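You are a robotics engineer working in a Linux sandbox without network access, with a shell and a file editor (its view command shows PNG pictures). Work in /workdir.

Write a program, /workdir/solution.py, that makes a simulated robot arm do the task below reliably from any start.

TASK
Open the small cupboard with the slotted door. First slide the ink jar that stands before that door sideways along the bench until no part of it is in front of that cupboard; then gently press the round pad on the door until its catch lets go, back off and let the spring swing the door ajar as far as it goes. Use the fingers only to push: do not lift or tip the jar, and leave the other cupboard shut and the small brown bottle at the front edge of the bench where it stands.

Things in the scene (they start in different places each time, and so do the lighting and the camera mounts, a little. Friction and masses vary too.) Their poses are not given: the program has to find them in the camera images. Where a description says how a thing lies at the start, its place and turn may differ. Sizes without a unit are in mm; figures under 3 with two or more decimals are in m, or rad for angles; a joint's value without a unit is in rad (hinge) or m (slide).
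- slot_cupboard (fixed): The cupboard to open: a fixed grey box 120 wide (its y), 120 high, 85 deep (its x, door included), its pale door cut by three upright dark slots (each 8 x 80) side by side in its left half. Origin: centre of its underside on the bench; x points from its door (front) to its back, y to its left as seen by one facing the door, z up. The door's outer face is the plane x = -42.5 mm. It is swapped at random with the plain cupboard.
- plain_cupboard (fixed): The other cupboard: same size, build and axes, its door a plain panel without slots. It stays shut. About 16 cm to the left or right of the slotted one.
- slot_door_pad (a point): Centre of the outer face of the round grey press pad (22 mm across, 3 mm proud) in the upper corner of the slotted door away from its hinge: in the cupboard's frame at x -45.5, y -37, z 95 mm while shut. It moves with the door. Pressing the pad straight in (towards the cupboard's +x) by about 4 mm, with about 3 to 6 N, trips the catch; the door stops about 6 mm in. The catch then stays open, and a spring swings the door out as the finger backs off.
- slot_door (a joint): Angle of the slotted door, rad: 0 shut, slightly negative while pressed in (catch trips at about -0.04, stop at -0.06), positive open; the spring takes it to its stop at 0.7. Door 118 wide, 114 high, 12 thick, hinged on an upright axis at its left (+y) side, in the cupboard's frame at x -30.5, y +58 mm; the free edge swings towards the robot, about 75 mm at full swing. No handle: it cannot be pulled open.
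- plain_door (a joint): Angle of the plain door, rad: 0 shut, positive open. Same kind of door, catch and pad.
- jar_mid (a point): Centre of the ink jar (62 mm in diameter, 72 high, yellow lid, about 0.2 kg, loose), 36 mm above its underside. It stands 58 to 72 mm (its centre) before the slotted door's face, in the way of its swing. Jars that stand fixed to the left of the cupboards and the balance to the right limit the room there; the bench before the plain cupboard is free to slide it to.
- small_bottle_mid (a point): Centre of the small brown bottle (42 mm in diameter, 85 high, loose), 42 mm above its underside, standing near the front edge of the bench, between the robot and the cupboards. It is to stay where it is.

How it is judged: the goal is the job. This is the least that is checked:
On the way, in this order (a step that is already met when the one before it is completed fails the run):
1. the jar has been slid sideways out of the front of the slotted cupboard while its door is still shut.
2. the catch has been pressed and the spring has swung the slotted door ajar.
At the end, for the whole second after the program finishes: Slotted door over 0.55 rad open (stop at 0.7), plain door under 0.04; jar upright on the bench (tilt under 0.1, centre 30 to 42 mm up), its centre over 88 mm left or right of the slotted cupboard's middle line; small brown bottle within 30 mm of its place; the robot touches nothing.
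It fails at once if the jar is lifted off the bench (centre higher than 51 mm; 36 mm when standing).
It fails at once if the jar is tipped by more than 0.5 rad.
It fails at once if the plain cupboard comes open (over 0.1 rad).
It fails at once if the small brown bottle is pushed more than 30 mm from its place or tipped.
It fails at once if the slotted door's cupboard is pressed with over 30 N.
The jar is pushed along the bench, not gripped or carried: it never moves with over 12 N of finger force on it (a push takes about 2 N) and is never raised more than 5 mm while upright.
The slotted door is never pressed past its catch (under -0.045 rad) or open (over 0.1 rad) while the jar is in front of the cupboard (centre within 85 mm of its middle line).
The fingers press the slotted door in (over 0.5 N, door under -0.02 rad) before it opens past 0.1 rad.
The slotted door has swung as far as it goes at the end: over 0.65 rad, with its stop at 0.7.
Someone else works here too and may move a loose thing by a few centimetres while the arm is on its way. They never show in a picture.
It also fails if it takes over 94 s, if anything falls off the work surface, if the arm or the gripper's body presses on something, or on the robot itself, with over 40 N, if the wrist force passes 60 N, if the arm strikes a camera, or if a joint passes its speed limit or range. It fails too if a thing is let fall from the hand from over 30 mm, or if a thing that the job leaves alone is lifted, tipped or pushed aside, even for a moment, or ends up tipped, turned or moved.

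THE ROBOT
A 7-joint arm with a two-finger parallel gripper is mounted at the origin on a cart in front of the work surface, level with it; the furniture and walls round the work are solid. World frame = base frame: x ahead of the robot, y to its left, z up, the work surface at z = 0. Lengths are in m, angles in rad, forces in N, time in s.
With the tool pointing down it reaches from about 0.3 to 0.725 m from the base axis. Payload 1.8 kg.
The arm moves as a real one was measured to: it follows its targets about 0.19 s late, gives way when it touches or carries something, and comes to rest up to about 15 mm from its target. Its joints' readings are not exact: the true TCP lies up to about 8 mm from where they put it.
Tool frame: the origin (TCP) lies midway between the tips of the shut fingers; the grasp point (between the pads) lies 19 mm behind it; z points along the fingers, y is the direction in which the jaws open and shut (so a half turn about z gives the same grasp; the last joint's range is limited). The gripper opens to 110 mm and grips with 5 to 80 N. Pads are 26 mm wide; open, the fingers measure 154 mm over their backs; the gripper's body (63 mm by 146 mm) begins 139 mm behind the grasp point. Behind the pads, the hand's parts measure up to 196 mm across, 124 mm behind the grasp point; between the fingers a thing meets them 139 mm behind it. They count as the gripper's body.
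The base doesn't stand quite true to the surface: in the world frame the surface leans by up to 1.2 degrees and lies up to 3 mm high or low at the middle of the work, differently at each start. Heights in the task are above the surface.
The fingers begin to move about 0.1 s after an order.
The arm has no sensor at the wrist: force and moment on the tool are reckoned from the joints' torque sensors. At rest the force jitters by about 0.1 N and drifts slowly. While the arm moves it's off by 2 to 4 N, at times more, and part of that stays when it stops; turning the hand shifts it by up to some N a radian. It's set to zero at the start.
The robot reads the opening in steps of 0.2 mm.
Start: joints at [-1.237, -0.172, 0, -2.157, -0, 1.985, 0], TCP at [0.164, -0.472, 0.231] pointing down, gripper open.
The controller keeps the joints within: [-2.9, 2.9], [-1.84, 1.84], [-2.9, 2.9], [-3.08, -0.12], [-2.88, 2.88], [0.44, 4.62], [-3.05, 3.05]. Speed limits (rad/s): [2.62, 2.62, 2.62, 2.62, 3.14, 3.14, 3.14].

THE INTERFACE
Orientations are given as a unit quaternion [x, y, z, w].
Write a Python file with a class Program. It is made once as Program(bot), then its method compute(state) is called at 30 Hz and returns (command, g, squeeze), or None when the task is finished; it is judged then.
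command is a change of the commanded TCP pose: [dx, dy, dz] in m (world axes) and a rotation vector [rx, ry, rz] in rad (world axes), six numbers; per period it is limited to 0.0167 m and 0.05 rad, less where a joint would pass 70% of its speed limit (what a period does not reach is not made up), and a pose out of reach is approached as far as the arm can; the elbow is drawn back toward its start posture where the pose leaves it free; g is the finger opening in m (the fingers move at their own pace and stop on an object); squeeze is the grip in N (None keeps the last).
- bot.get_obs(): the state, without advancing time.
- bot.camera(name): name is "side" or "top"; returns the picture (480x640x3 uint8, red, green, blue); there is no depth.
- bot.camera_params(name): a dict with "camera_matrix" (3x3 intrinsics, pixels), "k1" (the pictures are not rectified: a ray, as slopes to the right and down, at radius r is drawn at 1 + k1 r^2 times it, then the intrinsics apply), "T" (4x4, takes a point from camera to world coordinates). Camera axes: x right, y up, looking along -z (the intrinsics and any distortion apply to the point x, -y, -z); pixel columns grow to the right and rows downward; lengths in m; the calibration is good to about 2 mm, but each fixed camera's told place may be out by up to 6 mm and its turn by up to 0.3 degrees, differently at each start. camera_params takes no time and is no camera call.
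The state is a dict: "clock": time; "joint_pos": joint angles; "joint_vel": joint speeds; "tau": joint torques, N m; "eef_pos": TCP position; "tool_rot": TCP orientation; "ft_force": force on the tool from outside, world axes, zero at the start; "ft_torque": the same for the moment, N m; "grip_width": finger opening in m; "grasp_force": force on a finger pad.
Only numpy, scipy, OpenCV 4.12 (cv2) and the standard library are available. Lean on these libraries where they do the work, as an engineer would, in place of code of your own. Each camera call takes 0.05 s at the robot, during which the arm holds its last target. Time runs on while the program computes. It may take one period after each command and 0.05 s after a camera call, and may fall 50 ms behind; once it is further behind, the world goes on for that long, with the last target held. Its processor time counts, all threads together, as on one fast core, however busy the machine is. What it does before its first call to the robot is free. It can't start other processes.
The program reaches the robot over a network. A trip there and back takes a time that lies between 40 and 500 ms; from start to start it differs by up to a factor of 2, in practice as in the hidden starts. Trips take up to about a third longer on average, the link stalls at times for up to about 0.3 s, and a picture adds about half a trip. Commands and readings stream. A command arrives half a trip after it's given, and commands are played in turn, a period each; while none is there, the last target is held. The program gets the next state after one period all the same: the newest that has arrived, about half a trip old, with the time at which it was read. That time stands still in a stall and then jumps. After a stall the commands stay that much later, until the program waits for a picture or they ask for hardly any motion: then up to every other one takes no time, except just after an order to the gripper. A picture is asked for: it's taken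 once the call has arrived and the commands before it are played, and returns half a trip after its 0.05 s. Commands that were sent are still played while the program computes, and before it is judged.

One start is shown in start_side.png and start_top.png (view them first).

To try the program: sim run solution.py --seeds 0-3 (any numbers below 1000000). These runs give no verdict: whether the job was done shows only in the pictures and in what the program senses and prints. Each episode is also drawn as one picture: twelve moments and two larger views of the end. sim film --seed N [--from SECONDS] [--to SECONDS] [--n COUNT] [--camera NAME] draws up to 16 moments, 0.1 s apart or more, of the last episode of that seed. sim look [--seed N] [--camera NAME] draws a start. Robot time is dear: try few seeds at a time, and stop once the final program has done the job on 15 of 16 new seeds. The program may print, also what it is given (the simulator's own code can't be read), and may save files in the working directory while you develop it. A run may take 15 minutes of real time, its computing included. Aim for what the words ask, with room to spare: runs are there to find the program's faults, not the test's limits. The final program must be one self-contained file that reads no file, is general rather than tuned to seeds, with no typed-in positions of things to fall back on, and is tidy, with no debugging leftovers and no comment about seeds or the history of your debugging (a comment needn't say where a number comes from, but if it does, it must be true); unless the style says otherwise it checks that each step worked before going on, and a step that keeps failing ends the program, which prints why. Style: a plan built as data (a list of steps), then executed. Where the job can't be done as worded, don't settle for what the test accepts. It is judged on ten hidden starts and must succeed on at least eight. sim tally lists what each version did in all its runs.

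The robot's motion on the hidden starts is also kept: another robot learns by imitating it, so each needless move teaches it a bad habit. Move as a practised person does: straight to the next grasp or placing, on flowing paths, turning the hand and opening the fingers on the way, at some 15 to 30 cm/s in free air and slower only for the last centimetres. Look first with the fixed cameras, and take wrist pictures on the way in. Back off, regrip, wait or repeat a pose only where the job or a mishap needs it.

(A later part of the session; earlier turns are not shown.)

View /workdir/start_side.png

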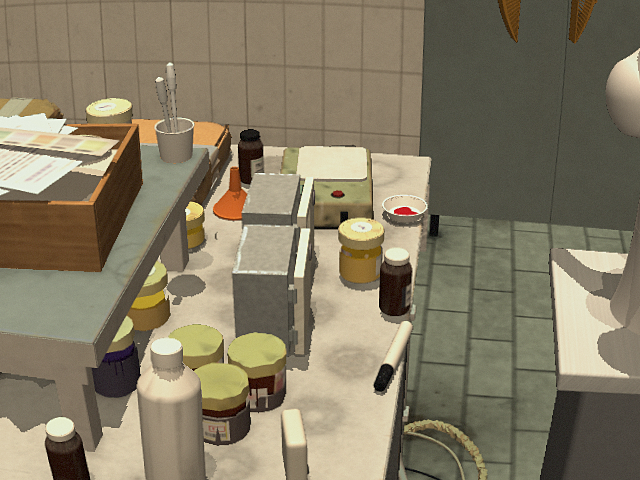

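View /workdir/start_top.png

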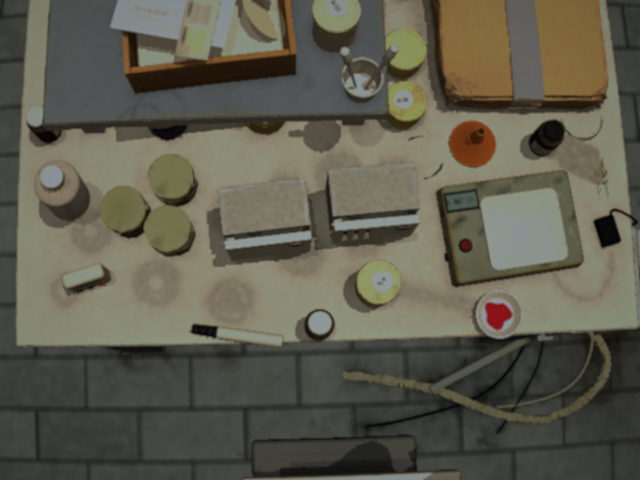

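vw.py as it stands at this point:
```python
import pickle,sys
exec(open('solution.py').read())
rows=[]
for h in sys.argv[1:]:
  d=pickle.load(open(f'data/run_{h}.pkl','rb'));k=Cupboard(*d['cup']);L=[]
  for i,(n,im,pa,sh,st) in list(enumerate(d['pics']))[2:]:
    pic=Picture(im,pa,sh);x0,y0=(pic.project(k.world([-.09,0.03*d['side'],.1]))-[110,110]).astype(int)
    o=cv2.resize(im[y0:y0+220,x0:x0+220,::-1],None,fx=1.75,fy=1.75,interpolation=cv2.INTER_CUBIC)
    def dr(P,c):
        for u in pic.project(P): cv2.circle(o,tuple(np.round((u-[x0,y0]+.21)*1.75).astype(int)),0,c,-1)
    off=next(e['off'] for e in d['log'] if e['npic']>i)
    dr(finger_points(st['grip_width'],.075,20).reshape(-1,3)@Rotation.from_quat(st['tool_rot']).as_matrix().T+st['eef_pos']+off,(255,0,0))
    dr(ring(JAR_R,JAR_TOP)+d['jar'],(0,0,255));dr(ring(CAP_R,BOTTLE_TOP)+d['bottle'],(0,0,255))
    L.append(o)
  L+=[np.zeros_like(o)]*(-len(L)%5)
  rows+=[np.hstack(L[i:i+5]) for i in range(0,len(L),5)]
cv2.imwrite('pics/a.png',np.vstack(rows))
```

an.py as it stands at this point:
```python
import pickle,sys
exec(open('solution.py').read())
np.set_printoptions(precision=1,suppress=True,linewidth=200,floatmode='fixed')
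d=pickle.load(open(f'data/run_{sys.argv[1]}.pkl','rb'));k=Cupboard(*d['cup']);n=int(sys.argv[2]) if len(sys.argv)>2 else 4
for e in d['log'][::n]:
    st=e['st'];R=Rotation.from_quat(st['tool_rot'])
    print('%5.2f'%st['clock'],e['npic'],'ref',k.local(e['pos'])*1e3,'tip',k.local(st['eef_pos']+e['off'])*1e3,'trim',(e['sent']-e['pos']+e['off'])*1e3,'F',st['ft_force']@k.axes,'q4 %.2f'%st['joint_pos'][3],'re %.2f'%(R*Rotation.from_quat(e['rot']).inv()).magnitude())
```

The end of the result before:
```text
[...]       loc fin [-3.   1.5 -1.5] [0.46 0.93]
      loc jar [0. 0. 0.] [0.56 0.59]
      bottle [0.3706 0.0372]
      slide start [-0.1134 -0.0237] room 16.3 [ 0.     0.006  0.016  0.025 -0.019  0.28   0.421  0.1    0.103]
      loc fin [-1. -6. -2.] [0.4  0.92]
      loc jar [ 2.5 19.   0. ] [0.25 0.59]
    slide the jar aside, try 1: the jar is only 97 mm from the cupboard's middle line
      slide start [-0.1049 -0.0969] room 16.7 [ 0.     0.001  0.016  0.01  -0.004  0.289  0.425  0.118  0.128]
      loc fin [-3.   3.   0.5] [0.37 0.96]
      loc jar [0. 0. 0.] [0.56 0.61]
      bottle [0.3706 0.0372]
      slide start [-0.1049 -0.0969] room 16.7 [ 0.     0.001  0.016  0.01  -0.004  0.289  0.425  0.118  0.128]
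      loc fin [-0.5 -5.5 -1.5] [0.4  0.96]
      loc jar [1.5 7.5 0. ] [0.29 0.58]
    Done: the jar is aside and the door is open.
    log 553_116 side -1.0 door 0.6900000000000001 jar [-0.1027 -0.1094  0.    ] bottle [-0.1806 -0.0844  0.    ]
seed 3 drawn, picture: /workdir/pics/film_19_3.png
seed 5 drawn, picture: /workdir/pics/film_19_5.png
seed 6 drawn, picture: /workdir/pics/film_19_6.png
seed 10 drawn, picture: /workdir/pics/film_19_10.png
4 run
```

```bash
cd /workdir; python3 vw.py 572_949 532_962 584_117 553_116; python3 an.py 553_116 5 | sed -n 20,55p; echo; python3 an.py 532_962 5 | tail -n +18; echo;python3 an.py 584_117 5 | sed -n 22,52p
```

View /workdir/pics/a.png

```text
 4.48 2 ref [-114.8   32.6  110.3] tip [-154.9  -42.5  135.4] trim [-0.0  0.0  0.0] F [-0.0 -2.3 -2.3] q4 -2.60 re 0.04
 4.65 2 ref [-114.4   33.4  110.0] tip [-143.8  -16.2  124.4] trim [-0.0  0.0  0.0] F [-0.9 -1.6 -0.0] q4 -2.54 re 0.03
 4.81 4 ref [-124.1   29.9  105.5] tip [-137.3    6.8  113.8] trim [6.7 4.8 2.9] F [-1.0 -0.2 -1.0] q4 -2.48 re 0.03
 6.21 4 ref [-122.6   30.4  100.5] tip [-124.1   29.8  105.6] trim [6.7 4.8 2.9] F [-1.4 -1.5  0.9] q4 -2.41 re 0.02
 6.38 4 ref [-117.7   32.2   82.8] tip [-124.1   29.9  105.6] trim [6.7 4.8 2.9] F [-1.3 -1.4  0.8] q4 -2.41 re 0.04
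 6.54 4 ref [-114.7   33.3   61.6] tip [-123.7   29.4  105.8] trim [6.7 4.8 2.9] F [-2.2 -1.3  0.1] q4 -2.41 re 0.05
 6.71 4 ref [-114.4   33.4   40.0] tip [-122.0   26.7  105.5] trim [6.5 5.2 2.9] F [-0.7 -1.1 -0.4] q4 -2.41 re 0.06
 6.88 4 ref [-114.4   31.9   23.3] tip [-116.0   23.9  100.0] trim [5.6 6.3 2.7] F [-0.2  0.2  1.7] q4 -2.41 re 0.07
 7.04 4 ref [-114.3   26.3   19.8] tip [-109.1   17.0   85.4] trim [4.0 8.7 2.5] F [-2.9 -0.1  0.8] q4 -2.41 re 0.08
 7.21 4 ref [-114.0   19.4   19.8] tip [-105.8   20.0   63.9] trim [ 2.3 11.7  2.4] F [ 0.1 -1.7  2.5] q4 -2.41 re 0.05
 7.38 4 ref [-113.4   11.2   19.9] tip [-110.2   25.2   38.3] trim [ 1.0 13.7  2.4] F [ 0.4 -2.4 -0.5] q4 -2.41 re 0.01
 7.54 4 ref [-112.4    1.1   20.1] tip [-116.5   29.3   22.2] trim [ 1.0 14.6  2.2] F [ 1.1 -2.0 -0.4] q4 -2.41 re 0.04
 7.71 4 ref [-111.1  -11.4   20.3] tip [-115.9   29.0   18.1] trim [ 1.4 14.5  2.4] F [0.8 0.5 1.6] q4 -2.41 re 0.05
 7.88 4 ref [-109.9  -24.6   20.6] tip [-115.4   24.7   16.7] trim [ 1.7 14.5  2.9] F [-0.4  1.4  0.5] q4 -2.42 re 0.06
 8.04 4 ref [-108.7  -37.9   20.9] tip [-114.4   16.3   17.1] trim [ 1.8 14.5  3.5] F [-1.1 -0.6 -0.5] q4 -2.42 re 0.06
 8.21 4 ref [-107.6  -51.2   21.1] tip [-112.2    5.6   17.6] trim [ 1.8 14.5  4.0] F [-0.6 -0.2  0.2] q4 -2.43 re 0.06
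 8.38 4 ref [-106.5  -64.4   21.3] tip [-110.4   -6.1   17.7] trim [ 1.6 14.5  4.5] F [-0.7  0.6 -0.3] q4 -2.43 re 0.07
 8.54 4 ref [-105.7  -74.0   21.5] tip [-108.9  -17.7   17.8] trim [ 1.3 14.5  5.0] F [0.1 0.4 0.1] q4 -2.44 re 0.07
 8.71 4 ref [-105.6  -75.6   21.6] tip [-108.1  -28.8   17.8] trim [ 1.0 14.5  5.6] F [-0.1  0.7  0.6] q4 -2.44 re 0.06
 8.88 4 ref [-105.6  -73.6   24.0] tip [-107.0  -40.2   17.8] trim [ 0.7 14.5  6.2] F [-0.6 -1.5  0.7] q4 -2.45 re 0.05
 9.04 4 ref [-105.6  -66.1   40.1] tip [-105.8  -50.9   17.7] trim [ 0.3 14.5  6.8] F [ 0.6  1.0 -1.0] q4 -2.45 re 0.04
 9.21 4 ref [-105.6  -63.6   70.1] tip [-105.4  -56.0   17.9] trim [ 0.3 14.5  6.8] F [-0.1 -1.7 -2.3] q4 -2.45 re 0.03
 9.38 4 ref [-105.0  -62.5   92.2] tip [-104.6  -56.0   19.4] trim [ 0.3 14.5  6.8] F [ 0.6 -4.2 -2.0] q4 -2.45 re 0.08
 9.54 4 ref [-103.2  -59.7   95.6] tip [-105.0  -53.6   26.9] trim [ 0.3 14.5  6.8] F [ 0.9 -2.6 -1.0] q4 -2.45 re 0.24
 9.71 4 ref [-101.3  -56.7   96.1] tip [-104.9  -49.6   49.4] trim [ 0.3 14.5  6.8] F [-0.9 -0.5 -2.1] q4 -2.44 re 0.42
 9.88 4 ref [-99.5 -53.6  96.6] tip [-99.4 -47.6  81.0] trim [ 0.3 14.5  6.8] F [-1.3 -0.6  0.2] q4 -2.44 re 0.56
10.04 4 ref [-97.6 -50.5  97.1] tip [-96.7 -45.9 100.0] trim [ 0.3 14.5  6.8] F [0.6 1.7 0.6] q4 -2.46 re 0.63
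10.20 4 ref [-95.7 -47.5  97.6] tip [-99.5 -42.0 100.8] trim [ 0.3 14.5  6.8] F [ 0.2 -1.8  0.9] q4 -2.51 re 0.66
10.38 4 ref [-93.8 -44.4  98.1] tip [-99.3 -39.8  97.5] trim [ 1.3 13.4  6.7] F [-2.2 -1.7 -0.2] q4 -2.58 re 0.66
10.54 4 ref [-91.9 -41.3  98.6] tip [-97.1 -38.5  96.8] trim [ 2.4 12.6  7.0] F [-1.5 -0.2 -0.1] q4 -2.65 re 0.66
10.70 4 ref [-90.1 -38.4  99.1] tip [-94.7 -37.0  97.8] trim [ 3.2 12.0  7.3] F [-5.0 -0.3  1.3] q4 -2.70 re 0.66
10.88 4 ref [-89.2 -37.1  99.3] tip [-92.0 -35.7  99.1] trim [ 3.9 11.6  7.4] F [-3.5 -0.2 -0.6] q4 -2.76 re 0.55
11.04 4 ref [-89.2 -37.0  99.3] tip [-89.2 -35.2 100.2] trim [ 4.1 11.3  7.3] F [-4.5 -0.6  0.1] q4 -2.80 re 0.37
12.45 6 ref [-82.7 -40.1 101.4] tip [-82.7 -40.1 101.3] trim [-0.4  6.9  4.7] F [-3.5 -1.7 -0.1] q4 -2.85 re 0.03
12.62 6 ref [-83.1 -40.1 101.6] tip [-82.7 -40.1 101.4] trim [-0.4  6.9  4.7] F [-3.3 -2.0  0.0] q4 -2.85 re 0.03
12.78 6 ref [-84.4 -40.1 102.6] tip [-82.7 -40.1 101.3] trim [-0.4  6.9  4.7] F [-3.2 -1.9 -0.2] q4 -2.85 re 0.12

 5.82 4 ref [-111.3  -43.2  113.7] tip [-111.6  -42.9  116.0] trim [ 5.4  0.0 -0.5] F [ 1.8 -3.3  1.5] q4 -2.64 re 0.03
 5.98 4 ref [-109.6  -44.6  101.5] tip [-111.6  -42.9  116.0] trim [ 5.4  0.0 -0.5] F [ 1.8 -3.1  1.4] q4 -2.64 re 0.07
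 6.15 4 ref [-107.3  -46.5   85.4] tip [-111.6  -42.9  116.0] trim [ 5.4  0.0 -0.5] F [ 1.9 -3.1  1.6] q4 -2.64 re 0.15
 6.32 4 ref [-105.7  -47.8   67.8] tip [-111.1  -43.0  116.1] trim [ 5.4  0.0 -0.5] F [ 1.5 -3.0  1.2] q4 -2.64 re 0.20
 6.47 4 ref [-105.4  -48.1   46.8] tip [-108.3  -44.6  113.3] trim [ 5.1  0.2 -0.6] F [ 1.9 -1.6  1.8] q4 -2.65 re 0.19
 6.65 4 ref [-105.3  -47.4   27.3] tip [-104.5  -46.6  101.4] trim [ 4.2  0.7 -0.8] F [ 2.5 -4.7  1.7] q4 -2.68 re 0.14
 6.82 4 ref [-104.8  -42.9   20.4] tip [-103.1  -46.1   84.6] trim [ 3.3  0.8 -0.9] F [ 1.3 -2.5  2.2] q4 -2.71 re 0.07
 6.98 4 ref [-104.0  -36.3   20.2] tip [-102.8  -44.1   67.4] trim [ 2.6  0.4 -0.9] F [ 0.4 -0.7  0.2] q4 -2.73 re 0.03
 7.15 4 ref [-102.9  -28.6   20.4] tip [-105.4  -45.2   47.2] trim [ 2.3 -0.3 -0.9] F [ 0.9 -2.8  0.1] q4 -2.75 re 0.02
 7.31 4 ref [-101.2  -19.5   20.9] tip [-107.1  -44.0   28.9] trim [ 2.5 -0.9 -0.9] F [-0.4 -2.7 -1.0] q4 -2.75 re 0.05
 7.48 4 ref [-99.1  -8.6  21.4] tip [-108.7  -39.7   18.0] trim [ 3.2 -1.2 -0.9] F [ 1.2 -1.3  0.1] q4 -2.75 re 0.09
 7.64 4 ref [-96.7   4.3  22.0] tip [-106.9  -33.6   17.5] trim [ 3.9 -1.3 -0.4] F [ 1.2 -1.8 -1.0] q4 -2.75 re 0.13
 7.82 4 ref [-94.1  17.4  22.6] tip [-104.4  -25.6   18.3] trim [ 4.4 -1.5  0.1] F [-0.3 -2.0 -1.7] q4 -2.75 re 0.16
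 7.98 4 ref [-91.5  30.5  23.3] tip [-101.6  -19.3   19.4] trim [ 4.6 -1.5  0.5] F [ 0.7 -2.2 -0.4] q4 -2.75 re 0.18
 8.15 4 ref [-88.9  43.5  23.9] tip [-98.5 -11.9  20.4] trim [ 4.5 -1.5  0.7] F [ 0.4 -1.5  1.4] q4 -2.75 re 0.20
 8.31 4 ref [-86.3  56.6  24.5] tip [-97.7  -1.3  20.4] trim [ 4.3 -1.5  0.9] F [ 0.9 -2.6 -0.2] q4 -2.75 re 0.21
 8.48 4 ref [-83.7  69.2  25.0] tip [-96.9  12.3  21.0] trim [ 4.6 -1.5  1.2] F [ 1.6 -2.5 -0.1] q4 -2.74 re 0.21
 8.65 4 ref [-82.3  75.7  25.3] tip [-94.7  25.4  22.2] trim [ 5.0 -1.7  1.4] F [ 1.9 -3.4  0.8] q4 -2.74 re 0.18
 8.82 4 ref [-82.3  76.0  25.5] tip [-92.3  38.3  23.1] trim [ 5.4 -1.8  1.6] F [-1.4 -4.0  1.6] q4 -2.73 re 0.14
 8.98 4 ref [-82.3  71.4  32.1] tip [-89.9  51.4  23.9] trim [ 5.9 -1.9  1.6] F [ 0.7 -4.5  0.3] q4 -2.71 re 0.09
 9.15 4 ref [-82.3  64.8  55.0] tip [-87.3  62.6  24.4] trim [ 6.1 -2.0  1.7] F [ 1.2 -1.7  2.4] q4 -2.70 re 0.05
 9.32 4 ref [-82.3  63.4  84.1] tip [-85.2  67.1  24.1] trim [ 6.1 -2.0  1.7] F [ 0.5 -4.0  2.7] q4 -2.69 re 0.03
 9.48 4 ref [-82.6  58.6  95.0] tip [-83.7  67.1  24.7] trim [ 6.1 -2.0  1.7] F [-0.1 -3.7  1.9] q4 -2.69 re 0.09
 9.65 4 ref [-83.1  51.5  95.5] tip [-80.5  63.7  29.2] trim [ 6.1 -2.0  1.7] F [ 1.2 -1.4  0.3] q4 -2.68 re 0.20
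 9.82 4 ref [-83.6  44.4  95.8] tip [-76.2  58.9  47.1] trim [ 6.1 -2.0  1.7] F [ 0.1 -1.5 -1.8] q4 -2.67 re 0.31
 9.98 4 ref [-84.1  37.3  96.2] tip [-70.3  57.1  76.3] trim [ 6.1 -2.0  1.7] F [ 1.1 -3.1 -0.8] q4 -2.67 re 0.39
10.15 4 ref [-84.6  30.2  96.5] tip [-67.4  52.1  94.5] trim [ 6.1 -2.0  1.7] F [ 1.8 -2.8 -0.9] q4 -2.67 re 0.43
10.31 4 ref [-85.1  23.0  96.8] tip [-71.5  47.0  97.1] trim [ 4.6 -1.8  1.5] F [ 2.5 -3.0  0.3] q4 -2.68 re 0.45
10.48 4 ref [-85.6  15.9  97.1] tip [-75.9  41.3  95.4] trim [ 2.8 -1.6  1.4] F [ 0.9 -0.1 -0.8] q4 -2.68 re 0.46
10.65 4 ref [-86.1   8.8  97.4] tip [-76.7  34.3  94.4] trim [ 1.3 -1.4  1.7] F [-0.2 -2.1  0.4] q4 -2.69 re 0.46
10.82 4 ref [-86.5   1.7  97.7] tip [-77.0  27.4  94.4] trim [-0.2 -1.2  2.2] F [ 0.5 -0.6  1.5] q4 -2.70 re 0.46
10.98 4 ref [-87.0  -5.4  98.0] tip [-78.8  20.4  94.3] trim [-1.6 -1.0  2.6] F [-0.3 -0.9  0.0] q4 -2.72 re 0.46
11.15 4 ref [-87.5 -12.6  98.3] tip [-81.2  13.2  94.4] trim [-2.6 -0.9  3.2] F [-0.1 -1.5 -1.3] q4 -2.74 re 0.46
11.32 4 ref [-88.0 -19.7  98.6] tip [-83.5   6.1  94.9] trim [-3.3 -0.8  3.7] F [ 1.4 -1.2 -0.8] q4 -2.77 re 0.46
11.47 4 ref [-88.5 -26.8  98.9] tip [-85.5  -0.7  95.5] trim [-3.7 -0.7  4.2] F [-1.1 -1.2  0.2] q4 -2.80 re 0.47
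11.65 4 ref [-89.0 -33.6  99.2] tip [-87.6  -8.3  96.2] trim [-3.7 -0.7  4.6] F [-1.0 -1.1  0.2] q4 -2.83 re 0.46
11.82 4 ref [-89.2 -36.8  99.3] tip [-89.3 -15.5  96.9] trim [-3.5 -0.7  4.9] F [-2.9 -1.6 -0.6] q4 -2.87 re 0.40
11.98 4 ref [-89.2 -37.0  99.3] tip [-90.6 -22.7  97.6] trim [-3.1 -0.7  5.2] F [-1.1 -1.0  0.4] q4 -2.90 re 0.29
13.47 6 ref [-99.8 -40.0 103.9] tip [-100.1  -40.1  104.1] trim [2.1 0.3 5.0] F [-2.2 -3.1 -0.7] q4 -2.99 re 0.03
13.63 6 ref [-94.1 -39.3 100.5] tip [-100.1  -40.1  104.1] trim [2.1 0.3 5.0] F [-2.4 -3.1 -0.9] q4 -2.99 re 0.03
13.80 6 ref [-83.1 -38.0  94.1] tip [-100.1  -40.1  104.1] trim [2.1 0.3 5.0] F [-2.3 -2.9 -0.9] q4 -2.99 re 0.03
13.97 6 ref [-73.4 -37.1  89.8] tip [-100.1  -40.1  104.1] trim [2.1 0.3 5.0] F [-2.4 -3.0 -0.6] q4 -2.99 re 0.03
14.13 6 ref [-66.6 -37.0  89.3] tip [-99.2 -39.9 104.8] trim [2.1 0.3 4.9] F [-2.9 -2.8 -0.9] q4 -2.99 re 0.03
14.30 6 ref [-61.6 -37.0  89.3] tip [-95.7 -38.7 104.9] trim [1.8 0.2 4.5] F [-1.8 -2.9 -2.2] q4 -2.99 re 0.02
14.47 6 ref [-58.2 -37.0  89.3] tip [-89.2 -36.5 100.3] trim [ 1.6 -0.2  4.0] F [-2.9 -3.3 -0.9] q4 -2.97 re 0.01
14.63 6 ref [-54.8 -37.0  89.4] tip [-80.7 -35.5  95.3] trim [ 1.4 -0.6  3.6] F [-2.5 -2.1 -1.3] q4 -2.95 re 0.01
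14.80 6 ref [-51.6 -37.0  90.0] tip [-73.2 -36.0  93.0] trim [ 1.3 -0.9  3.3] F [-3.2 -3.6  0.2] q4 -2.92 re 0.01
14.97 6 ref [-48.4 -37.0  91.0] tip [-68.0 -36.5  92.4] trim [ 1.3 -0.9  3.3] F [-3.9 -2.5  1.4] q4 -2.91 re 0.02
15.13 6 ref [-45.3 -37.0  92.1] tip [-64.7 -36.8  92.0] trim [ 1.3 -0.9  3.3] F [-4.3 -3.3  0.2] q4 -2.90 re 0.02
15.30 6 ref [-42.2 -37.0  93.3] tip [-61.8 -37.1  92.0] trim [ 1.3 -0.9  3.3] F [-4.3 -2.3 -0.6] q4 -2.89 re 0.02
15.47 6 ref [-39.0 -37.0  94.4] tip [-58.7 -37.3  92.4] trim [ 1.3 -0.9  3.3] F [-4.6 -1.7 -1.6] q4 -2.88 re 0.01
15.63 6 ref [-35.9 -37.0  95.5] tip [-57.4 -37.5  91.8] trim [ 1.3 -0.9  3.3] F [-5.7 -2.3 -0.9] q4 -2.87 re 0.02
15.80 6 ref [-32.7 -37.0  96.6] tip [-55.8 -37.6  92.1] trim [ 1.3 -0.9  3.3] F [-5.4 -2.3 -1.4] q4 -2.87 re 0.02
15.96 6 ref [-29.6 -37.0  97.7] tip [-53.6 -37.8  92.3] trim [ 1.3 -0.9  3.3] F [-6.2 -2.3 -1.7] q4 -2.86 re 0.01
16.13 6 ref [-27.4 -37.0  98.5] tip [-51.2 -38.1  92.1] trim [ 1.3 -0.9  3.3] F [-8.2 -3.0 -0.7] q4 -2.85 re 0.01
16.29 6 ref [-27.1 -37.0  98.6] tip [-50.2 -38.3  92.0] trim [ 1.3 -0.9  3.3] F [-9.0 -2.8 -0.6] q4 -2.85 re 0.01
16.47 6 ref [-27.1 -37.0  98.6] tip [-49.6 -38.3  92.1] trim [ 1.3 -0.9  3.3] F [-9.2 -3.8 -0.3] q4 -2.85 re 0.02
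16.63 6 ref [-30.3 -37.0  97.9] tip [-49.1 -38.3  92.1] trim [ 1.3 -0.9  3.3] F [-10.4  -3.1   0.8] q4 -2.84 re 0.02
16.80 6 ref [-41.5 -37.0  95.6] tip [-48.9 -38.4  92.1] trim [ 1.3 -0.9  3.3] F [-11.0  -3.2   1.5] q4 -2.84 re 0.02
16.97 6 ref [-54.5 -37.0  93.0] tip [-48.9 -38.4  92.1] trim [ 1.3 -0.9  3.3] F [-11.2  -2.8   1.9] q4 -2.84 re 0.02
17.12 6 ref [-67.9 -37.0  91.2] tip [-49.0 -38.5  92.1] trim [ 1.3 -0.9  3.3] F [-11.3  -2.7   2.2] q4 -2.84 re 0.02
17.30 6 ref [-84.2 -37.0  96.9] tip [-49.3 -38.5  91.7] trim [ 1.3 -0.9  3.3] F [-9.7 -2.0  2.7] q4 -2.84 re 0.02
17.47 6 ref [-99.8 -37.0 110.6] tip [-52.3 -38.9  89.7] trim [ 1.3 -0.9  3.3] F [-3.2 -2.7 -1.1] q4 -2.85 re 0.03
17.63 6 ref [-110.9  -37.0  129.0] tip [-57.8 -39.5  87.9] trim [ 1.3 -0.9  3.3] F [-1.7 -2.3 -1.5] q4 -2.86 re 0.03
17.80 6 ref [-119.8  -37.0  145.0] tip [-69.7 -38.6  85.7] trim [ 1.3 -0.9  3.3] F [-1.2 -3.2 -2.5] q4 -2.90 re 0.03
17.97 6 ref [-122.2  -37.0  149.3] tip [-82.2 -38.1  91.0] trim [ 1.3 -0.9  3.3] F [-1.1 -1.4 -3.6] q4 -2.94 re 0.02
18.13 6 ref [-122.2  -37.0  149.3] tip [-94.3 -37.5 105.6] trim [ 1.3 -0.9  3.3] F [-2.5 -2.8 -1.8] q4 -2.98 re 0.02
18.30 6 ref [-122.2  -37.0  149.3] tip [-103.5  -36.6  127.5] trim [ 1.3 -0.9  3.3] F [-1.1 -2.0 -1.5] q4 -3.00 re 0.02

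 4.62 2 ref [-93.8  66.9 110.0] tip [-121.6   22.8  113.8] trim [ 0.0  0.0 -0.0] F [-2.0  1.0 -3.1] q4 -2.31 re 0.04
 4.80 2 ref [-93.8  67.0 110.0] tip [-104.5   50.6  111.3] trim [ 0.0  0.0 -0.0] F [-1.8 -0.3  0.6] q4 -2.23 re 0.03
 5.94 4 ref [-100.9   71.9  104.4] tip [-101.1   72.0  105.2] trim [1.9 2.4 3.8] F [-1.4  0.4 -0.0] q4 -2.18 re 0.01
 6.11 4 ref [-99.4  70.9  97.7] tip [-101.1   72.0  105.2] trim [1.9 2.4 3.8] F [-1.4  0.3 -0.3] q4 -2.18 re 0.05
 6.28 4 ref [-97.1  69.3  87.2] tip [-101.4   72.5  104.9] trim [1.9 2.4 3.8] F [-1.5  0.9 -0.2] q4 -2.18 re 0.13
 6.44 4 ref [-94.9  67.7  76.1] tip [-101.9   73.3  104.3] trim [2.0 2.1 3.9] F [-1.7  2.4  0.4] q4 -2.18 re 0.19
 6.61 4 ref [-93.8  67.0  59.6] tip [-96.7  69.8 101.0] trim [1.9 2.1 3.9] F [-0.2  1.2  1.7] q4 -2.20 re 0.20
 6.78 4 ref [-93.8  67.0  38.2] tip [-89.2  62.4  92.3] trim [0.6 3.2 3.4] F [-1.4  0.4  0.1] q4 -2.26 re 0.15
 6.94 4 ref [-94.0  65.4  21.7] tip [-88.4  58.0  79.7] trim [-0.9  5.2  2.8] F [-0.5  0.2  0.2] q4 -2.32 re 0.09
 7.10 4 ref [-94.8  59.6  18.4] tip [-93.9  59.3  63.1] trim [-1.2  7.0  2.7] F [-0.3 -1.7  0.4] q4 -2.37 re 0.04
 7.28 4 ref [-96.2  51.4  18.4] tip [-100.6   65.9   41.2] trim [-0.4  7.7  2.7] F [-1.6 -0.4  2.1] q4 -2.39 re 0.02
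 7.44 4 ref [-97.8  42.2  18.6] tip [-104.3   67.0   26.3] trim [1.5 7.5 2.7] F [-1.4  1.4  0.9] q4 -2.40 re 0.03
 7.61 4 ref [-99.4  31.6  18.7] tip [-104.6   62.0   21.3] trim [3.6 7.3 2.3] F [-2.9  0.5 -0.4] q4 -2.40 re 0.04
 7.78 4 ref [-101.2   18.7   18.9] tip [-104.1   57.2   20.3] trim [5.4 6.8 1.9] F [ 0.1  0.7 -0.4] q4 -2.41 re 0.05
 7.94 4 ref [-102.7    5.5   19.0] tip [-102.1   49.4   20.9] trim [6.7 6.5 1.5] F [-1.3  1.9  1.0] q4 -2.41 re 0.06
 8.11 4 ref [-103.9   -7.8   19.2] tip [-100.4   38.9   21.0] trim [7.4 6.3 1.0] F [-1.5  2.2 -0.8] q4 -2.42 re 0.07
 8.28 4 ref [-104.8  -21.1   19.4] tip [-99.2  26.6  20.6] trim [7.4 6.3 0.6] F [0.2 1.6 0.4] q4 -2.42 re 0.08
 8.44 4 ref [-105.4  -34.4   19.5] tip [-98.4  14.2  20.1] trim [7.0 6.4 0.3] F [0.0 1.7 1.2] q4 -2.43 re 0.08
 8.61 4 ref [-105.7  -47.7   19.7] tip [-98.2   2.1  19.5] trim [6.1 6.5 0.1] F [-1.5  1.0  2.9] q4 -2.44 re 0.09
 8.78 4 ref [-105.8  -61.1   19.9] tip [-98.5 -10.6  19.1] trim [5.1 6.7 0.1] F [-2.6  0.9 -0.7] q4 -2.45 re 0.09
 8.94 4 ref [-105.6  -72.1   20.0] tip [-99.3 -23.7  18.9] trim [4.0 6.9 0.2] F [-0.1 -0.1  0.3] q4 -2.46 re 0.09
 9.11 4 ref [-105.6  -74.9   20.0] tip [-100.5  -37.0   18.7] trim [2.9 7.0 0.4] F [ 0.3 -1.1 -0.7] q4 -2.47 re 0.07
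 9.28 4 ref [-105.6  -73.9   21.3] tip [-102.0  -50.0   18.6] trim [2.1 7.1 0.6] F [-0.7  0.6 -2.7] q4 -2.48 re 0.04
 9.44 4 ref [-105.6  -66.8   33.9] tip [-103.5  -60.0   18.6] trim [1.5 7.1 0.8] F [-0.2  0.7 -0.9] q4 -2.49 re 0.03
 9.61 4 ref [-105.6  -63.0   62.2] tip [-104.2  -63.4   18.6] trim [1.4 7.1 0.8] F [-0.5  1.5 -3.2] q4 -2.49 re 0.02
 9.78 4 ref [-105.2  -62.3   88.9] tip [-103.5  -64.5   20.5] trim [1.4 7.1 0.8] F [-0.9  0.8 -1.7] q4 -2.49 re 0.05
 9.94 4 ref [-103.6  -59.8   95.5] tip [-103.9  -64.3   33.6] trim [1.4 7.1 0.8] F [-0.8 -0.1 -1.8] q4 -2.49 re 0.19
10.11 4 ref [-101.7  -56.7   96.0] tip [-101.7  -61.8   62.6] trim [1.4 7.1 0.8] F [-1.1 -1.8 -1.9] q4 -2.48 re 0.36
10.28 4 ref [-99.7 -53.7  96.5] tip [-96.7 -58.1  90.4] trim [1.4 7.1 0.8] F [-0.2  0.8  1.3] q4 -2.47 re 0.49
10.44 4 ref [-97.8 -50.6  97.1] tip [-97.8 -54.9 101.8] trim [1.4 7.1 0.8] F [-1.1  0.5 -1.9] q4 -2.49 re 0.54
10.60 4 ref [-95.9 -47.5  97.6] tip [-98.3 -53.3 103.1] trim [1.4 7.1 0.8] F [ 0.2 -0.4 -1.0] q4 -2.54 re 0.56
```

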